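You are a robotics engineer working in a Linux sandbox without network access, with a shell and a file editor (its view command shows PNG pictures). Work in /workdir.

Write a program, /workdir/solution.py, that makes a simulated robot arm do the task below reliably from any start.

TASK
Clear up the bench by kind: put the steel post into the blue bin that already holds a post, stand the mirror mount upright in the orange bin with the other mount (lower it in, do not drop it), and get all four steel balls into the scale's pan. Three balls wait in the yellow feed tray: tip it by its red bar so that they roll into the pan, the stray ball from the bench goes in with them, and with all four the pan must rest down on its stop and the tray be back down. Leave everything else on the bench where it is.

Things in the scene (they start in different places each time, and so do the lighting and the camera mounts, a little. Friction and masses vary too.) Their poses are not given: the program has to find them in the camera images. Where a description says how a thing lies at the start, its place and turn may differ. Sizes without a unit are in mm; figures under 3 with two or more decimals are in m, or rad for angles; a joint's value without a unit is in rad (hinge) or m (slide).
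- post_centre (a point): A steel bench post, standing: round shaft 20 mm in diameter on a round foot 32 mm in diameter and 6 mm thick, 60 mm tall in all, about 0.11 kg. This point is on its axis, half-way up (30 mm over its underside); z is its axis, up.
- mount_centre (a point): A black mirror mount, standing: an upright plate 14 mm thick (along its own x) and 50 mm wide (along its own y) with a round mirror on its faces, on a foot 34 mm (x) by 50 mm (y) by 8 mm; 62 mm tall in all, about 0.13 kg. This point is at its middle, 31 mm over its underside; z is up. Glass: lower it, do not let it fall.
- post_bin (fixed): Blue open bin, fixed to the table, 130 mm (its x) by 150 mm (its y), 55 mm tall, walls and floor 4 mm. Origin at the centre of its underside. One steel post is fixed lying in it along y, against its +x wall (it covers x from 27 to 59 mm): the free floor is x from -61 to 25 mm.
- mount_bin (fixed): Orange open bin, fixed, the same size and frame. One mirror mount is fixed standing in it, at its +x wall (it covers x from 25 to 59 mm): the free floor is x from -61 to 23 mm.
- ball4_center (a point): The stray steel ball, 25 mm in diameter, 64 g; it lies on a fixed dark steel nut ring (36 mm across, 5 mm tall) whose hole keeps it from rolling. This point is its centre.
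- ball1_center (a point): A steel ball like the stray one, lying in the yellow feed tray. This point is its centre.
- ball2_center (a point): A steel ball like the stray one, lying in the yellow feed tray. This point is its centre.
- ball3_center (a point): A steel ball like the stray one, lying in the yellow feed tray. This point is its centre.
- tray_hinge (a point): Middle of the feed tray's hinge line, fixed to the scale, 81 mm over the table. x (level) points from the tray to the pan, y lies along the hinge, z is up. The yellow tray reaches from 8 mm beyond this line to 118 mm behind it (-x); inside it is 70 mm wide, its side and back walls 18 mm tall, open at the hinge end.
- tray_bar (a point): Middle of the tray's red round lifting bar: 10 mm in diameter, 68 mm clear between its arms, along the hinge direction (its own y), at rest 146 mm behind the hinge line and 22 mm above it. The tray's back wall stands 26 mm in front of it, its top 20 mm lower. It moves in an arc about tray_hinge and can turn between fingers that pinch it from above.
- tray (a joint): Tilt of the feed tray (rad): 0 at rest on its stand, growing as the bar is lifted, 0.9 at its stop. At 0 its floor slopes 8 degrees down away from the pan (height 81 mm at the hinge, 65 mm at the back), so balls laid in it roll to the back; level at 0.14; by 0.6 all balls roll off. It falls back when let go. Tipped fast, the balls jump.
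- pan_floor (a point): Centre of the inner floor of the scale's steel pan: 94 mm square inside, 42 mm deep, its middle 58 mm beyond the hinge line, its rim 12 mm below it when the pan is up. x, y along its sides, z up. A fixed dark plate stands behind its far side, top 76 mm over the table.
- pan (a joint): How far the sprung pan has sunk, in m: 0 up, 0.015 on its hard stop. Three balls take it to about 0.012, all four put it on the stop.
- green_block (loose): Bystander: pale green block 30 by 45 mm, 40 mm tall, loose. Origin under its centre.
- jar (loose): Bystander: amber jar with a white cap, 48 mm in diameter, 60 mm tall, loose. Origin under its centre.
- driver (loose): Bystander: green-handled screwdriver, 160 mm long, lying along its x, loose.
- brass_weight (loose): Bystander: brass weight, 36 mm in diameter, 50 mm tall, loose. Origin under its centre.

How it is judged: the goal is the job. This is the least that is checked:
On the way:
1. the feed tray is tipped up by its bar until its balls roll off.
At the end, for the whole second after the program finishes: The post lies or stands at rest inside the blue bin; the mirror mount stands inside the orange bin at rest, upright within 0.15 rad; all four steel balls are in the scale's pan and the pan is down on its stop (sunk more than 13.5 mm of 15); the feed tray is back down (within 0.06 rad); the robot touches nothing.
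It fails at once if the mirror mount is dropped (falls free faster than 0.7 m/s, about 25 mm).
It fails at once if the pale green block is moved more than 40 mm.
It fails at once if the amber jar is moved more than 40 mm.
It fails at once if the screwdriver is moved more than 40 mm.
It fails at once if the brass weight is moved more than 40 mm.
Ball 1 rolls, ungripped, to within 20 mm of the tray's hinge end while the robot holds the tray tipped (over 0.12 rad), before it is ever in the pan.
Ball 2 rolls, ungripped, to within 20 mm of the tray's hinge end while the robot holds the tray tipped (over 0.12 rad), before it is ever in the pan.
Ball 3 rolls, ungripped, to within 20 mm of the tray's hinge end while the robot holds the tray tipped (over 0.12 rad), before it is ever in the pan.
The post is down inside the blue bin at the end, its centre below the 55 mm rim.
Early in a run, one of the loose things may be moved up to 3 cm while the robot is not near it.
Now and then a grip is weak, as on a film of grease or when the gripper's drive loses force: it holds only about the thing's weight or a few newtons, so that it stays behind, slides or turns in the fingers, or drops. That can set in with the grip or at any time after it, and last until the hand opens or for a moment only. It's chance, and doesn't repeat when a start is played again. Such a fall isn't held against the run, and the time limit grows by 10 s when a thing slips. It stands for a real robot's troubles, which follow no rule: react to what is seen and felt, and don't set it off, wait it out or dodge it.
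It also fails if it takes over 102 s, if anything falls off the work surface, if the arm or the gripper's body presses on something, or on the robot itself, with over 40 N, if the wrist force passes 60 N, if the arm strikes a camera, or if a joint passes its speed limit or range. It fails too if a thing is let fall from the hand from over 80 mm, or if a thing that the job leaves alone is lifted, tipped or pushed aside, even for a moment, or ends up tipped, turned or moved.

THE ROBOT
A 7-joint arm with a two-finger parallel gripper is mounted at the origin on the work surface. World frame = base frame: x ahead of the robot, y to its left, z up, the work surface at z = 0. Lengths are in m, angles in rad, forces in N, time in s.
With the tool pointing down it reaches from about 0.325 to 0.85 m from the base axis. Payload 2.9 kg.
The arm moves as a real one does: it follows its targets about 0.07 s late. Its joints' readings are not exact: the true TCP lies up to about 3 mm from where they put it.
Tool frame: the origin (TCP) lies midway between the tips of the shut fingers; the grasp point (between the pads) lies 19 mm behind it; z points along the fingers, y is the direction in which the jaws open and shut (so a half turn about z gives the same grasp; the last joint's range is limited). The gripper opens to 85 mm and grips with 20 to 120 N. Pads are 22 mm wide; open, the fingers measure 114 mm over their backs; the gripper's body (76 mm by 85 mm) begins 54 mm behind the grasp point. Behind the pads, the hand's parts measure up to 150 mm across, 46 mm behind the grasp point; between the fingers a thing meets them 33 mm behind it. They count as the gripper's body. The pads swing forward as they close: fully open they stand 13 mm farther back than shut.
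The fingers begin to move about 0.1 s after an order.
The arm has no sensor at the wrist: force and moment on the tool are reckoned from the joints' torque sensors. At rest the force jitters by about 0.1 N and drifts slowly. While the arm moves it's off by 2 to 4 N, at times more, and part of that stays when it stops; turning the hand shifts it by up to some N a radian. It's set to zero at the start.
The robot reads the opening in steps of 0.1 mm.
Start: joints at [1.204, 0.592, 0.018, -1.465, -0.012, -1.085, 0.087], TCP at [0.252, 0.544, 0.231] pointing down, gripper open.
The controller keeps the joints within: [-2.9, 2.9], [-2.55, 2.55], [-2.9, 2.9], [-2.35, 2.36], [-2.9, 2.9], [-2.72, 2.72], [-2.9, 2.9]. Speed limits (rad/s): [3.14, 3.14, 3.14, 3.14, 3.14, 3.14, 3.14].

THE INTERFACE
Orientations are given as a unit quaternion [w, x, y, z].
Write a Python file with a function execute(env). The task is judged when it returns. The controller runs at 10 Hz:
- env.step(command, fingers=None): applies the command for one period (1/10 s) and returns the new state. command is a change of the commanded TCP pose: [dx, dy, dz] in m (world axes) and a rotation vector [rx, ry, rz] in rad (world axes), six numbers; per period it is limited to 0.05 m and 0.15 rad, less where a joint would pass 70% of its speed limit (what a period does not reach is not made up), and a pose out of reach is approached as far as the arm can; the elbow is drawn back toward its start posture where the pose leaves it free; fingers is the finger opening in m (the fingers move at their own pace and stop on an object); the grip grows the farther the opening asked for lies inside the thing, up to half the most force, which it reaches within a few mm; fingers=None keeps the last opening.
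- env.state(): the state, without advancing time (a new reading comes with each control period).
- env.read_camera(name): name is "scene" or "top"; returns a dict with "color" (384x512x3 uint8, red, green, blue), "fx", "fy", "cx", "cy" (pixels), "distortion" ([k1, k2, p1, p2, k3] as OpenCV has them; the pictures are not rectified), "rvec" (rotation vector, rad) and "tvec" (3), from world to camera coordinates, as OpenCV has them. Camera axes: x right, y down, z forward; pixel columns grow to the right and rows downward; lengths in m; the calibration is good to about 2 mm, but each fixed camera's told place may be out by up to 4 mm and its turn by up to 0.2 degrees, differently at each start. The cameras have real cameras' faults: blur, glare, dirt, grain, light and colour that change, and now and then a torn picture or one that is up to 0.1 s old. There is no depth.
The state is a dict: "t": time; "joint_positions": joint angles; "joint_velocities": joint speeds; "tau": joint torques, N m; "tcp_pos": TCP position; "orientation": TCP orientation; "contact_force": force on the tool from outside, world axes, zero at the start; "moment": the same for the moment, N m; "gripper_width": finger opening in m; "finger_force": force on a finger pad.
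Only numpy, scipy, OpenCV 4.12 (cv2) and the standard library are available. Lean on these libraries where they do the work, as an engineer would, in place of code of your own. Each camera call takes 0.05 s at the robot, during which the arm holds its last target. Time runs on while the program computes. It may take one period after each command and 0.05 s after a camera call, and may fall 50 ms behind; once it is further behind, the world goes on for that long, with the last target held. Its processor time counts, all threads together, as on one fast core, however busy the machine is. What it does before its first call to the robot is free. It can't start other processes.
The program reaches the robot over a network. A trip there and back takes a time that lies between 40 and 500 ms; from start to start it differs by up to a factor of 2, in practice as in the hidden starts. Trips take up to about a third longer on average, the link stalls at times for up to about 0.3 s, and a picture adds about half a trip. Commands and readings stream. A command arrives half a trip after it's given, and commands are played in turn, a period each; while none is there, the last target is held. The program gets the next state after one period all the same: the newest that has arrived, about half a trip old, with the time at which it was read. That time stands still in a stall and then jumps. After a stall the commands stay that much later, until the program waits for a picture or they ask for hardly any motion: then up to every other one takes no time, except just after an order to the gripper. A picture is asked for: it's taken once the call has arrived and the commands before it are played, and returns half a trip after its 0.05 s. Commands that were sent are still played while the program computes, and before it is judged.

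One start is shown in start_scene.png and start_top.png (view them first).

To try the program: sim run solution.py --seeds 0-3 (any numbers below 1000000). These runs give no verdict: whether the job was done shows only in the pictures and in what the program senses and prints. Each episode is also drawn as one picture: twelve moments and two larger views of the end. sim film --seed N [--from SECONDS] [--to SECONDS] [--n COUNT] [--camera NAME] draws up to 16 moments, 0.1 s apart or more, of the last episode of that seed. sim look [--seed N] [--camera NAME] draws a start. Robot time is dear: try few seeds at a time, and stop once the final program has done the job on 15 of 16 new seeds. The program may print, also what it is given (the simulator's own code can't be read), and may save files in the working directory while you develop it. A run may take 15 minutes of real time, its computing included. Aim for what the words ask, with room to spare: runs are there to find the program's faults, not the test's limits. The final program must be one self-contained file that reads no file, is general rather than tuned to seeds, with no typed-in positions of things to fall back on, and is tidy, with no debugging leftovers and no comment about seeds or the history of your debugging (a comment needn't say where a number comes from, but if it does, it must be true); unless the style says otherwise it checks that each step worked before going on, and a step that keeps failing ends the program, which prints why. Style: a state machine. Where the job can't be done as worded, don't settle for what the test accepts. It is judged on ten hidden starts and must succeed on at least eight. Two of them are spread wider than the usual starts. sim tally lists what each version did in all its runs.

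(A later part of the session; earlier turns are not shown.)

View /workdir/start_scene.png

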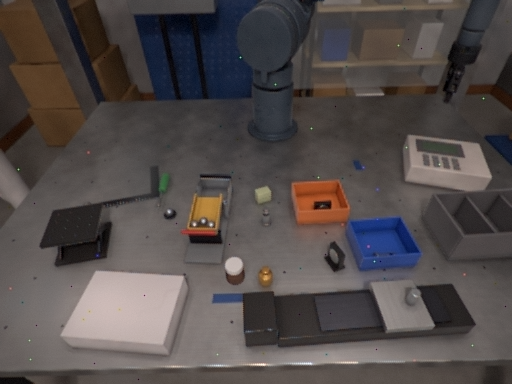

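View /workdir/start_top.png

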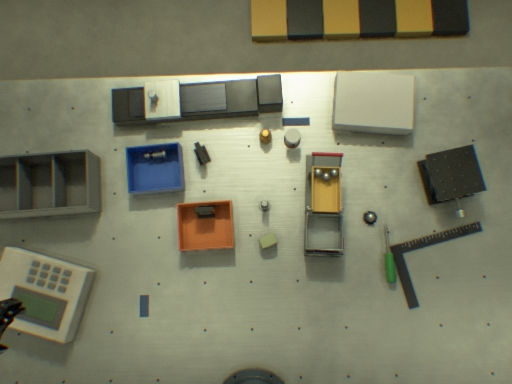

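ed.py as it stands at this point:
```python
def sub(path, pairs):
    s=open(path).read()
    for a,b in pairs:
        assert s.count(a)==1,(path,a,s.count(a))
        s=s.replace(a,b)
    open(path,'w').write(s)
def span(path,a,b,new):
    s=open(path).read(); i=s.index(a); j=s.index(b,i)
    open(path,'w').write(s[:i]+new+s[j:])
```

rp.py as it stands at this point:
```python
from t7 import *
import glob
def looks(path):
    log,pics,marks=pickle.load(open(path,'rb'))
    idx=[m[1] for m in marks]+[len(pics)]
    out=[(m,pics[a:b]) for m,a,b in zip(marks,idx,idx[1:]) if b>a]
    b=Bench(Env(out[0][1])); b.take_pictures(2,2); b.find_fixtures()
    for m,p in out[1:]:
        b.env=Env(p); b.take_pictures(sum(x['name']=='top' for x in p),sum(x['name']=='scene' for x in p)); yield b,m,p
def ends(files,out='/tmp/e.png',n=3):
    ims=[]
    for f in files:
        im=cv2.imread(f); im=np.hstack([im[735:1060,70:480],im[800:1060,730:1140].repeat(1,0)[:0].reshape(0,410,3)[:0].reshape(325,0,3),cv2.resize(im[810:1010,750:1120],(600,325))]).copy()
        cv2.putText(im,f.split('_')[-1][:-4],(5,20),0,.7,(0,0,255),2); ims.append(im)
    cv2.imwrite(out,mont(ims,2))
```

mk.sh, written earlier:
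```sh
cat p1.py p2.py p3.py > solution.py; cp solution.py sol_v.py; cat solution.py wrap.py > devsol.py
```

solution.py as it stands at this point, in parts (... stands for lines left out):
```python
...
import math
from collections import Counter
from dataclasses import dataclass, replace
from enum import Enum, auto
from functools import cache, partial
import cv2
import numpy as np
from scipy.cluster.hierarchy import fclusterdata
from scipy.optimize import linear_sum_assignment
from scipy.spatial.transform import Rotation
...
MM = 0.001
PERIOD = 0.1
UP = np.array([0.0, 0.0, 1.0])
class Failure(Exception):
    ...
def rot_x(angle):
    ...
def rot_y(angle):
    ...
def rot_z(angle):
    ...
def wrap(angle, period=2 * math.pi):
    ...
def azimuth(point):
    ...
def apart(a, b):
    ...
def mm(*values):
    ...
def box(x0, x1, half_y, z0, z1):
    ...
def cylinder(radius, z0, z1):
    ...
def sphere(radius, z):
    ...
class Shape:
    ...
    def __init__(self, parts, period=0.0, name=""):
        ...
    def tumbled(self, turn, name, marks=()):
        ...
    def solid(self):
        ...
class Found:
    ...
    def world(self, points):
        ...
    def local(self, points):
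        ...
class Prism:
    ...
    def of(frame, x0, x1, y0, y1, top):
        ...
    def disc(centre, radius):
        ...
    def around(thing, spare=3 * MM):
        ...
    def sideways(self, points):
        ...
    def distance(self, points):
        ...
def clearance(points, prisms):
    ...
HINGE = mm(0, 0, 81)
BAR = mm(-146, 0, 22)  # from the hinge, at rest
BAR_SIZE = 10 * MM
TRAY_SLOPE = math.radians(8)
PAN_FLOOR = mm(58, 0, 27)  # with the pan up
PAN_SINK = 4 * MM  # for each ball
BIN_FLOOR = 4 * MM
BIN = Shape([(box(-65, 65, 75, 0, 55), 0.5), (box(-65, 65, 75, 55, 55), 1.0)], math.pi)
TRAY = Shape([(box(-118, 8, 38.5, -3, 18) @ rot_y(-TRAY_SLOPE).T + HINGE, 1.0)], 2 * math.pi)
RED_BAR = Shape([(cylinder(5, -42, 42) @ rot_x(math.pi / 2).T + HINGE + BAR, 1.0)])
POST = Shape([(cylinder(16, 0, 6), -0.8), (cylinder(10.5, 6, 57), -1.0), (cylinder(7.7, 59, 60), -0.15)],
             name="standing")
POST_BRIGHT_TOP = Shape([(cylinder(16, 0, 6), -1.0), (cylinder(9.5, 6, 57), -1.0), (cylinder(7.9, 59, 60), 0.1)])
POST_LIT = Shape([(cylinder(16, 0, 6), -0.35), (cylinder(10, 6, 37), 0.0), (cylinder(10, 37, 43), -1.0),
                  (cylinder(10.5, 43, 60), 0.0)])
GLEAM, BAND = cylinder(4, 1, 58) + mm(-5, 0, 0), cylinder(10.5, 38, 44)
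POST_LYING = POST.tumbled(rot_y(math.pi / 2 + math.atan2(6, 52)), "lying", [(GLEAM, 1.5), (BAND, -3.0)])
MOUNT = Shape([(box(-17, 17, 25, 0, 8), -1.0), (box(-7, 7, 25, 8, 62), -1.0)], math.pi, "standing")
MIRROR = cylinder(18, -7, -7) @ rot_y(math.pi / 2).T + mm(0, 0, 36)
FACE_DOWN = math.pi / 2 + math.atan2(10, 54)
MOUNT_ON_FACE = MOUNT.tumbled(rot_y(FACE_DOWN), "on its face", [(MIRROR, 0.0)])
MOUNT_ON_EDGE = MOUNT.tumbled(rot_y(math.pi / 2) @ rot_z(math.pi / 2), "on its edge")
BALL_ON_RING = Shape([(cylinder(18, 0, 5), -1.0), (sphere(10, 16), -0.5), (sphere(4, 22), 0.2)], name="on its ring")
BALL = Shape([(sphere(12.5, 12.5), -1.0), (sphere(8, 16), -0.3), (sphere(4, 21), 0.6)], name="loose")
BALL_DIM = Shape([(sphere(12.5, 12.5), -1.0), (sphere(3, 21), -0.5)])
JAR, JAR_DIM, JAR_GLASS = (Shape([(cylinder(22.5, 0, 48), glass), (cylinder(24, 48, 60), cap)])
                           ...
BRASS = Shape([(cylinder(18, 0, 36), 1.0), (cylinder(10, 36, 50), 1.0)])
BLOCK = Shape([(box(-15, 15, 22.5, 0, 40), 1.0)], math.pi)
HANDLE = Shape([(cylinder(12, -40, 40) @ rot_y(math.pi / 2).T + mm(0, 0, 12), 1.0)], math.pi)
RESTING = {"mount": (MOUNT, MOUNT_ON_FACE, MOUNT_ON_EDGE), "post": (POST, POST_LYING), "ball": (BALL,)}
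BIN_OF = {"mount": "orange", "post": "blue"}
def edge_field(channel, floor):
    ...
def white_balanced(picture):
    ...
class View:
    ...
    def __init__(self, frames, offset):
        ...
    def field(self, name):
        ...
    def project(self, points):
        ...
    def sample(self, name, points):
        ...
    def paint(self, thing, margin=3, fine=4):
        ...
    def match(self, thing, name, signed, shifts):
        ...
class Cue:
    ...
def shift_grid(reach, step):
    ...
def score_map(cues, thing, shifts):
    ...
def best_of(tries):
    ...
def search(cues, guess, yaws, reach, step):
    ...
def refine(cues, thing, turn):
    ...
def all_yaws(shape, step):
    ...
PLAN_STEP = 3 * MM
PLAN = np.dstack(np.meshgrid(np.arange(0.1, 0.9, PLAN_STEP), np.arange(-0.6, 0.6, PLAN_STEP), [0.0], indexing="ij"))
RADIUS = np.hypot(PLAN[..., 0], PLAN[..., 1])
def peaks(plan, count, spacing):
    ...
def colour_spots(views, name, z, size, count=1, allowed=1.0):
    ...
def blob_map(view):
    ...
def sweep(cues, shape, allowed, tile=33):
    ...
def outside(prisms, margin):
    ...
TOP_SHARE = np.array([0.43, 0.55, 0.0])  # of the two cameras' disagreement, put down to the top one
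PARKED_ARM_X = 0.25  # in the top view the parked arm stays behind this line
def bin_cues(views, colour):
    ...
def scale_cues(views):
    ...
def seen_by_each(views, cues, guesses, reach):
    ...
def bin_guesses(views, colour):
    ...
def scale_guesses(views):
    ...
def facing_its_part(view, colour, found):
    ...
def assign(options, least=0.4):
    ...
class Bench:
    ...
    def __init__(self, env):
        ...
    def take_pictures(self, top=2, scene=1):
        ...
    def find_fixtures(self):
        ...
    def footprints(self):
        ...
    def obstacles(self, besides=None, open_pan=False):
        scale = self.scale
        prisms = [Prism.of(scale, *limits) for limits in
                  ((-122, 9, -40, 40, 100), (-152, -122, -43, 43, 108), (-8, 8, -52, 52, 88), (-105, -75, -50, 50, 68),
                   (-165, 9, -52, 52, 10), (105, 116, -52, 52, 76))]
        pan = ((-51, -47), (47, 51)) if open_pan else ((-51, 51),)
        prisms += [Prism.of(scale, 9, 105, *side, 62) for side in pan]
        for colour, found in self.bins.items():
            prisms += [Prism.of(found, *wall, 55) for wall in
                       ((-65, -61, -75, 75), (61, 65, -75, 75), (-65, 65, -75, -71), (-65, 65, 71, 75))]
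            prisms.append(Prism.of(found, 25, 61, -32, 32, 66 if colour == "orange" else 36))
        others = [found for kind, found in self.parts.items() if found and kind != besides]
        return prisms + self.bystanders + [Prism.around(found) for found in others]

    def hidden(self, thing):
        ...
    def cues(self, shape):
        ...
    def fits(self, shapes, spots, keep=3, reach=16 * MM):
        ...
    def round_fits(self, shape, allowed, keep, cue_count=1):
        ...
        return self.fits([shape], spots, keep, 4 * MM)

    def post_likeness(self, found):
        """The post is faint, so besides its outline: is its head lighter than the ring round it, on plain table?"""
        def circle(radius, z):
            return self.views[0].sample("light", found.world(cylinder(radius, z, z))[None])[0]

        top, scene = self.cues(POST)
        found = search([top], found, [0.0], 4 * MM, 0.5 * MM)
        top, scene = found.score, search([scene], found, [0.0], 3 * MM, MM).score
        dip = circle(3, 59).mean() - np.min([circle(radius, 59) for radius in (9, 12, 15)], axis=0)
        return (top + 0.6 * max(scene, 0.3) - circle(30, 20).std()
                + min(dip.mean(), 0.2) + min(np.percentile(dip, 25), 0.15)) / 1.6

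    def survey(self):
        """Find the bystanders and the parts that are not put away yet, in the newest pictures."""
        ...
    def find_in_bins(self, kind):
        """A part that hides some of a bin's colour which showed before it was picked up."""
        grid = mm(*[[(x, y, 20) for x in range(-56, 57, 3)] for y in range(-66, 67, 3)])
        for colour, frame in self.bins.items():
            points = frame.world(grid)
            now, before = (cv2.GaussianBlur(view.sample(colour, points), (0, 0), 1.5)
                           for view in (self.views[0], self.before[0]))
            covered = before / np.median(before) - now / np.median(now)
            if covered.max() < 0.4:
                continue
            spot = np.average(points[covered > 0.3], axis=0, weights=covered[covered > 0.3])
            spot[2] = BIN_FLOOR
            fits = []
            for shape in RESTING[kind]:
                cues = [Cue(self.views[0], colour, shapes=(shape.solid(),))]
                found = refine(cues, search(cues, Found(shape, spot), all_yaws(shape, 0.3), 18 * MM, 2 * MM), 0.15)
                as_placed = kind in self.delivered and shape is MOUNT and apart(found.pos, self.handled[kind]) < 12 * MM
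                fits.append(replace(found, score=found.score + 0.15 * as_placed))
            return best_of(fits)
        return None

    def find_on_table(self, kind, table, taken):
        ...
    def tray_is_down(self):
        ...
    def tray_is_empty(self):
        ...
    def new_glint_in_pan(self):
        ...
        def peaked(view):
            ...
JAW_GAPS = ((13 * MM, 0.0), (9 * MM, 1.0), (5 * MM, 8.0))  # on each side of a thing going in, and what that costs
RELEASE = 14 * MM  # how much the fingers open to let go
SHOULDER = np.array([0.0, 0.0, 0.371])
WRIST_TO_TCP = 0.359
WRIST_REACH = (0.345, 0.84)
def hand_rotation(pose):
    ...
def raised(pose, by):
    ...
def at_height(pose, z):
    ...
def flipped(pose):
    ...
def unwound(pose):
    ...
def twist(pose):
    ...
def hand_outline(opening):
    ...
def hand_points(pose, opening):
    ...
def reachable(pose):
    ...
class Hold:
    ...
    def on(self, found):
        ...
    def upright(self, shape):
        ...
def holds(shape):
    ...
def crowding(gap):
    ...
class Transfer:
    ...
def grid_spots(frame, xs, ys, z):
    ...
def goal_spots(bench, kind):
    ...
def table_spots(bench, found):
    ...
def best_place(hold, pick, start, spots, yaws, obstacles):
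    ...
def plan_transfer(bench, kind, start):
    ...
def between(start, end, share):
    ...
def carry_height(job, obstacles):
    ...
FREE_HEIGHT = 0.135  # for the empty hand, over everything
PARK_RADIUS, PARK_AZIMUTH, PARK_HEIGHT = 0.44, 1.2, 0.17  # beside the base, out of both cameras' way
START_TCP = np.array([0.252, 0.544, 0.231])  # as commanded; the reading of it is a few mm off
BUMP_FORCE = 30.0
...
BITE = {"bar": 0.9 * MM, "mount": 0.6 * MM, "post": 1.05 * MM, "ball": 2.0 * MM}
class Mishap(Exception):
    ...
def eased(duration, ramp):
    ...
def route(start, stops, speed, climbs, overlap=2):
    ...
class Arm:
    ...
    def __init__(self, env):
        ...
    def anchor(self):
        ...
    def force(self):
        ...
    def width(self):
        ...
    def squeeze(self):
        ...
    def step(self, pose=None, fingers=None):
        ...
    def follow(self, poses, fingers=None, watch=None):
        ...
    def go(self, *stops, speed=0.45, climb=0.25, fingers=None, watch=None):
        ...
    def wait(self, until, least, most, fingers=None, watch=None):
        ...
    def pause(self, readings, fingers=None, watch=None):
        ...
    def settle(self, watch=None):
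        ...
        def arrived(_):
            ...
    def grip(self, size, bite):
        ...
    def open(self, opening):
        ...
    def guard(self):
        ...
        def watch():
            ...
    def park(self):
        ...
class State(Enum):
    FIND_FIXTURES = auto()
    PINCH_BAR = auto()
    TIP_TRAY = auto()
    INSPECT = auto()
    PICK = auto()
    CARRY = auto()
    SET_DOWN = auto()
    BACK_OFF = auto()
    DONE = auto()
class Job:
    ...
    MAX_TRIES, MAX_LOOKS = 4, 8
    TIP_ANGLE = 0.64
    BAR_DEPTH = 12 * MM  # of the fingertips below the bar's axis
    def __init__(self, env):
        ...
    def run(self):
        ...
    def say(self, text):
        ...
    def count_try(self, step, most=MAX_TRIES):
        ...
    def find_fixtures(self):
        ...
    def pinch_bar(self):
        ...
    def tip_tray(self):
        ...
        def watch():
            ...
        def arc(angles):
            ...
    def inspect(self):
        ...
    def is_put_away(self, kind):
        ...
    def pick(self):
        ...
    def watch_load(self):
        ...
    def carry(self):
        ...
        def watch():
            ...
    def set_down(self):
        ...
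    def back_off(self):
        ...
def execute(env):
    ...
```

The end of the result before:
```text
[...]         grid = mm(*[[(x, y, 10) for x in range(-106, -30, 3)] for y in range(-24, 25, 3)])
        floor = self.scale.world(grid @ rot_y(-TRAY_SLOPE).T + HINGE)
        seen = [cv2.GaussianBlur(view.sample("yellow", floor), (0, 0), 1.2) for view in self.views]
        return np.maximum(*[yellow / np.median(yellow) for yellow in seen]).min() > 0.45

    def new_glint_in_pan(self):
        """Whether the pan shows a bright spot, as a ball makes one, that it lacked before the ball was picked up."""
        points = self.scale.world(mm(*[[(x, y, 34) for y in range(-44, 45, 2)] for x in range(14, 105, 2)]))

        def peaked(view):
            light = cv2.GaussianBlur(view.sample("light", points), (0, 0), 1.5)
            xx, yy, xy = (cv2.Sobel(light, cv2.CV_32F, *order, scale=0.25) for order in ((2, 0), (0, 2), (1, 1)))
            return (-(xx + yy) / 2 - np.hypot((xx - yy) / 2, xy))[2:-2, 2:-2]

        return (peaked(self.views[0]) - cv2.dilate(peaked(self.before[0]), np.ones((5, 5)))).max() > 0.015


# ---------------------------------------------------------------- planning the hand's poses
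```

```bash
cd /workdir && python - <<'E'
from ed import *
sub('p2.py',[('''        for colour, frame in self.bins.items():
            points = frame.world(grid)
''','''        own = [colour for colour in self.bins if colour == BIN_OF.get(kind)]
        others = [] if kind in self.delivered else [colour for colour in self.bins if colour not in own]
        for colour in own + others:
            points = self.bins[colour].world(grid)
'''),
('''        top, scene = self.cues(POST)
        found = search([top], found, [0.0], 4 * MM, 0.5 * MM)
        top, scene = found.score, search([scene], found, [0.0], 3 * MM, MM).score
''','''        top, scene = self.cues(POST)
        found = search([top], found, [0.0], 4 * MM, 0.5 * MM)
        from_side = search([scene], found, [0.0], 3 * MM, MM).score
'''),
('return (top + 0.6 * max(scene, 0.3) - circle','return (found.score + 0.6 * max(from_side, 0.3) - circle'),
('''        scale = self.scale
        prisms = [Prism.of(scale, *limits) for limits in
                  ((-122, 9, -40, 40, 100), (-152, -122, -43, 43, 108), (-8, 8, -52, 52, 88), (-105, -75, -50, 50, 68),
                   (-165, 9, -52, 52, 10), (105, 116, -52, 52, 76))]
''','''        """Everything known, as prisms. With open_pan only the pan's sides count, so the hand may go in."""
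        scale = self.scale
        prisms = [Prism.of(scale, -122, 9, -40, 40, 100),  # tray
                  Prism.of(scale, -152, -122, -43, 43, 108),  # bar
                  Prism.of(scale, -8, 8, -52, 52, 88),  # hinge
                  Prism.of(scale, -105, -75, -50, 50, 68),  # stand
                  Prism.of(scale, -165, 9, -52, 52, 10),  # base
                  Prism.of(scale, 105, 116, -52, 52, 76)]  # plate behind the pan
'''),
])
E
sh mk.sh; sim run solution.py --seeds 1000-1003
```

```text
seed 1000: ran (57.68 s, 4.33 s of it while the program computed)
  peaks (forces smoothed over 0.04 s; joint_speed as a share of its limit): {'wrist_N': 13.18, 'joint_speed': 0.32}
  printed:
     14.7 s  tipped the tray
     17.6 s  picking up the mount, standing at [0.424 0.024 0.   ]
     31.3 s  the mount is put away
     31.3 s  picking up the post, standing at [0.484 0.111 0.   ]
     43.1 s  the post is put away
     43.1 s  picking up the ball, on its ring at [0.557 0.119 0.   ]
     54.7 s  the ball is put away
     54.7 s  done
seed 1001: ran (79.3 s, 5.15 s of it while the program computed)
  peaks (forces smoothed over 0.04 s; joint_speed as a share of its limit): {'wrist_N': 20.96, 'joint_speed': 0.32}
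  printed:
     17.2 s  tipped the tray
     20.2 s  picking up the mount, standing at [ 0.54  -0.085  0.   ]
     34.2 s  the mount is put away
     34.2 s  picking up the post, standing at [ 0.799 -0.165  0.   ]
     44.3 s  PICK: no grip on the post (0.0 N at 18.1 mm)
     47.7 s  picking up the post, standing at [ 0.343 -0.3    0.   ]
     62.2 s  the post is put away
     62.2 s  picking up the ball, on its ring at [0.546 0.05  0.   ]
     75.9 s  the ball is put away
     75.9 s  done
seed 1002: ran (65.53 s, 4.2 s of it while the program computed)
  peaks (forces smoothed over 0.04 s; joint_speed as a share of its limit): {'wrist_N': 12.99, 'joint_speed': 0.3}
  printed:
     16.1 s  tipped the tray
     19.1 s  picking up the mount, standing at [0.688 0.081 0.   ]
     34.8 s  the mount is put away
     34.8 s  picking up the post, standing at [0.396 0.126 0.   ]
     47.9 s  the post is put away
     47.9 s  picking up the ball, on its ring at [ 0.458 -0.068  0.   ]
     61.8 s  the ball is put away
     61.8 s  done
seed 1003: ran (61.1 s, 4.4 s of it while the program computed)
  peaks (forces smoothed over 0.04 s; joint_speed as a share of its limit): {'wrist_N': 21.18, 'joint_speed': 0.3}
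  printed:
     14.8 s  tipped the tray
     17.5 s  picking up the mount, standing at [0.494 0.013 0.   ]
     31.9 s  the mount is put away
     31.9 s  picking up the post, standing at [0.584 0.    0.   ]
     44.3 s  the post is put away
     44.3 s  picking up the ball, on its ring at [ 0.509 -0.246  0.   ]
     57.9 s  the ball is put away
     57.9 s  done
seed 1000 drawn, picture: /workdir/pics/film_88_1000.png
seed 1001 drawn, picture: /workdir/pics/film_88_1001.png
seed 1002 drawn, picture: /workdir/pics/film_88_1002.png
seed 1003 drawn, picture: /workdir/pics/film_88_1003.png
4 run
```

```bash
cd /workdir && python - <<'E'
from rp import *
ends(sorted(glob.glob('pics/film_88_*')))
E
sim tally | tail -2
```

View /tmp/e.png

View /workdir/pics/film_88_1001.png

```text
version 10, injsol.py: 3 runs, on seeds 13-15; peak wrist force 63 N, highest fall 66 mm, largest shift of a thing to be left alone 0 mm
version 11, solution.py as it stands: 4 runs, on seeds 1000-1003; peak wrist force 21 N, highest fall 70 mm, largest shift of a thing to be left alone 0 mm
```

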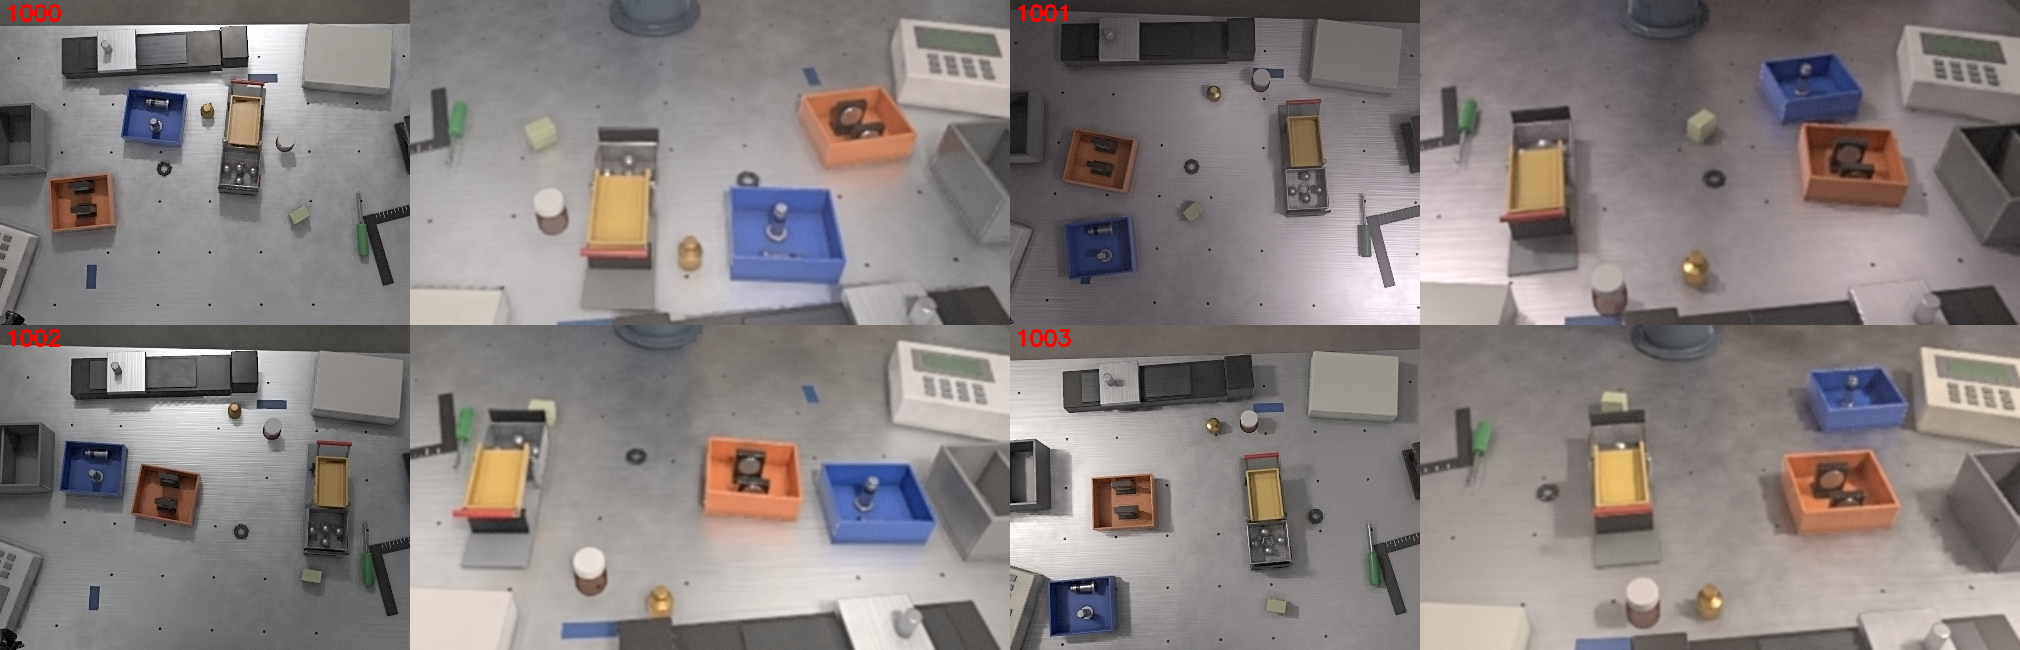

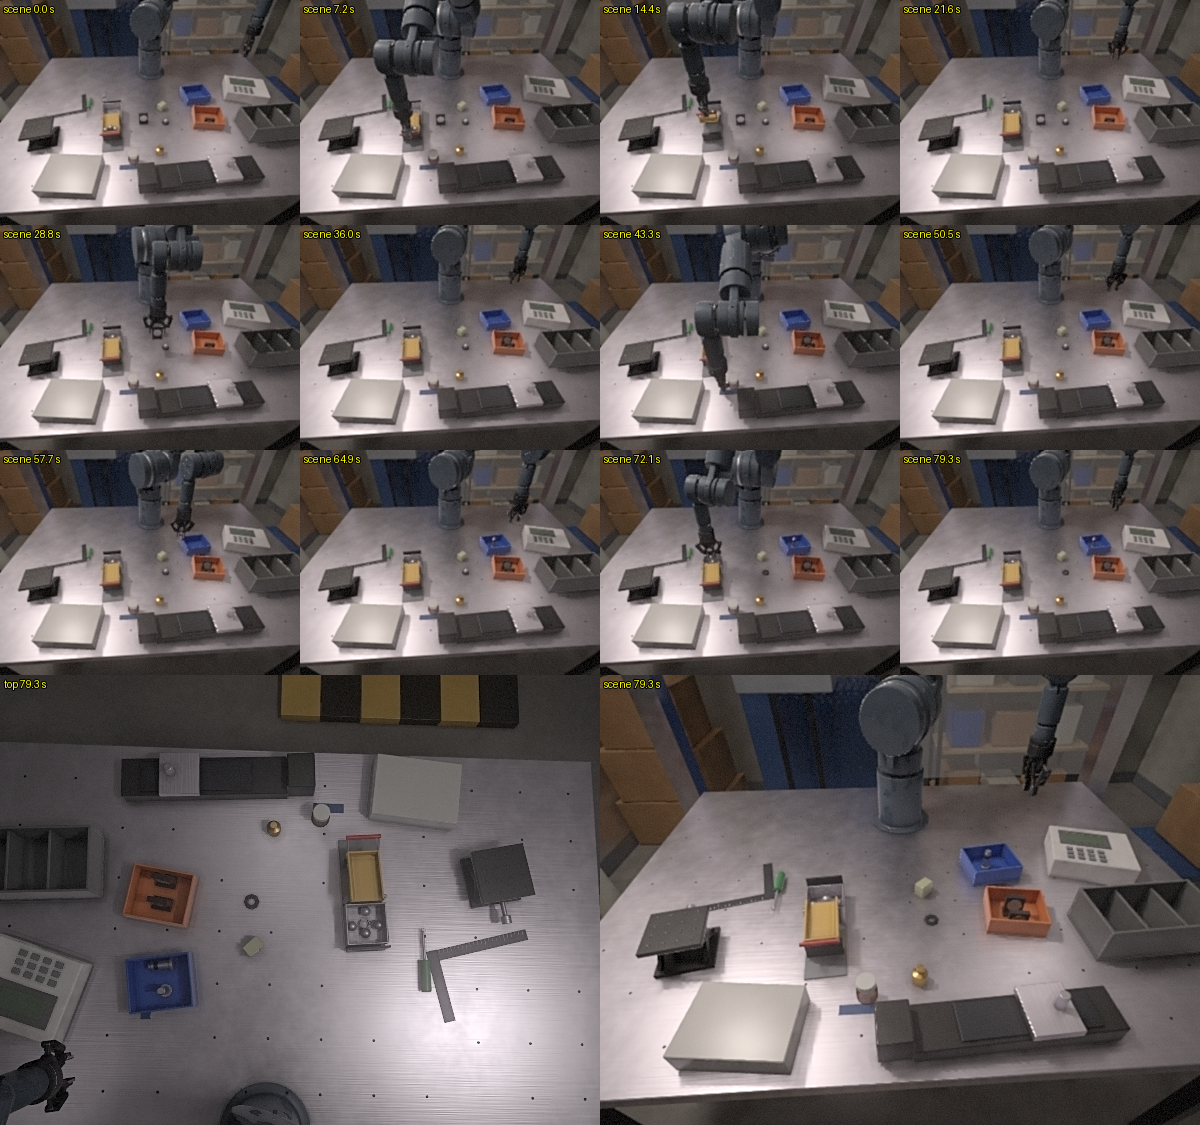

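```bash
cd /workdir && cat cap.py; cat dev.py | head -30; ls data | head -80 | tr '\n' ' '
```

```text
import pickle, time, os, numpy as np
def execute(env):
    out=[]
    for k in range(2):
        for c in ('top','scene'):
            d=env.read_camera(c); d['name']=c; d['t']=env.state()['t']; out.append(d)
    print([round(d['t'],2) for d in out])
    n=len([f for f in os.listdir('/workdir/data') if f.startswith('cap')])
    if n==0:
        for d in out[:2]: print({k:v for k,v in d.items() if k!='color'})
        print(env.state())
    pickle.dump(out,open('/workdir/data/cap_%d.pkl'%time.time_ns(),'wb'))
import pickle,cv2,numpy as np
def load(s): return pickle.load(open(f'/workdir/data/s{s}.pkl','rb'))
def proj(d,P):
    K=np.array([[d['fx'],0,d['cx']],[0,d['fy'],d['cy']],[0,0,1]])
    return cv2.projectPoints(np.asarray(P,float).reshape(-1,3),d['rvec'],d['tvec'],K,d['distortion'])[0].reshape(-1,2)
def ortho(d,img,z,x0,x1,y0,y1,res):
    X,Y=np.meshgrid(np.arange(x1,x0,-res),np.arange(y1,y0,-res),indexing='ij')
    uv=proj(d,np.stack([X,Y,X*0+z],-1)).reshape(*X.shape,2).astype(np.float32)
    return cv2.remap(img,uv[...,0],uv[...,1],cv2.INTER_CUBIC)
def mont(ims,n):
    ims=list(ims)
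    while len(ims)%n: ims.append(ims[0]*0)
    return np.vstack([np.hstack(ims[i:i+n]) for i in range(0,len(ims),n)])
def save(p,im): cv2.imwrite(p,np.clip(im,0,255).astype(np.uint8)[...,::-1] if im.ndim==3 else np.clip(im,0,255).astype(np.uint8))
s0.pkl s1.pkl s10.pkl s11.pkl s12.pkl s13.pkl s14.pkl s15.pkl s16.pkl s17.pkl s18.pkl s19.pkl s2.pkl s20.pkl s21.pkl s22.pkl s23.pkl s24.pkl s25.pkl s26.pkl s27.pkl s28.pkl s29.pkl s3.pkl s30.pkl s31.pkl s32.pkl s33.pkl s34.pkl s35.pkl s36.pkl s37.pkl s38.pkl s39.pkl s4.pkl s40.pkl s41.pkl s42.pkl s43.pkl s44.pkl s45.pkl s46.pkl s47.pkl s48.pkl s49.pkl s5.pkl s50.pkl s51.pkl s52.pkl s53.pkl s54.pkl s55.pkl s56.pkl s57.pkl s58.pkl s59.pkl s6.pkl s60.pkl s61.pkl s62.pkl s63.pkl s7.pkl s8.pkl s9.pkl
```

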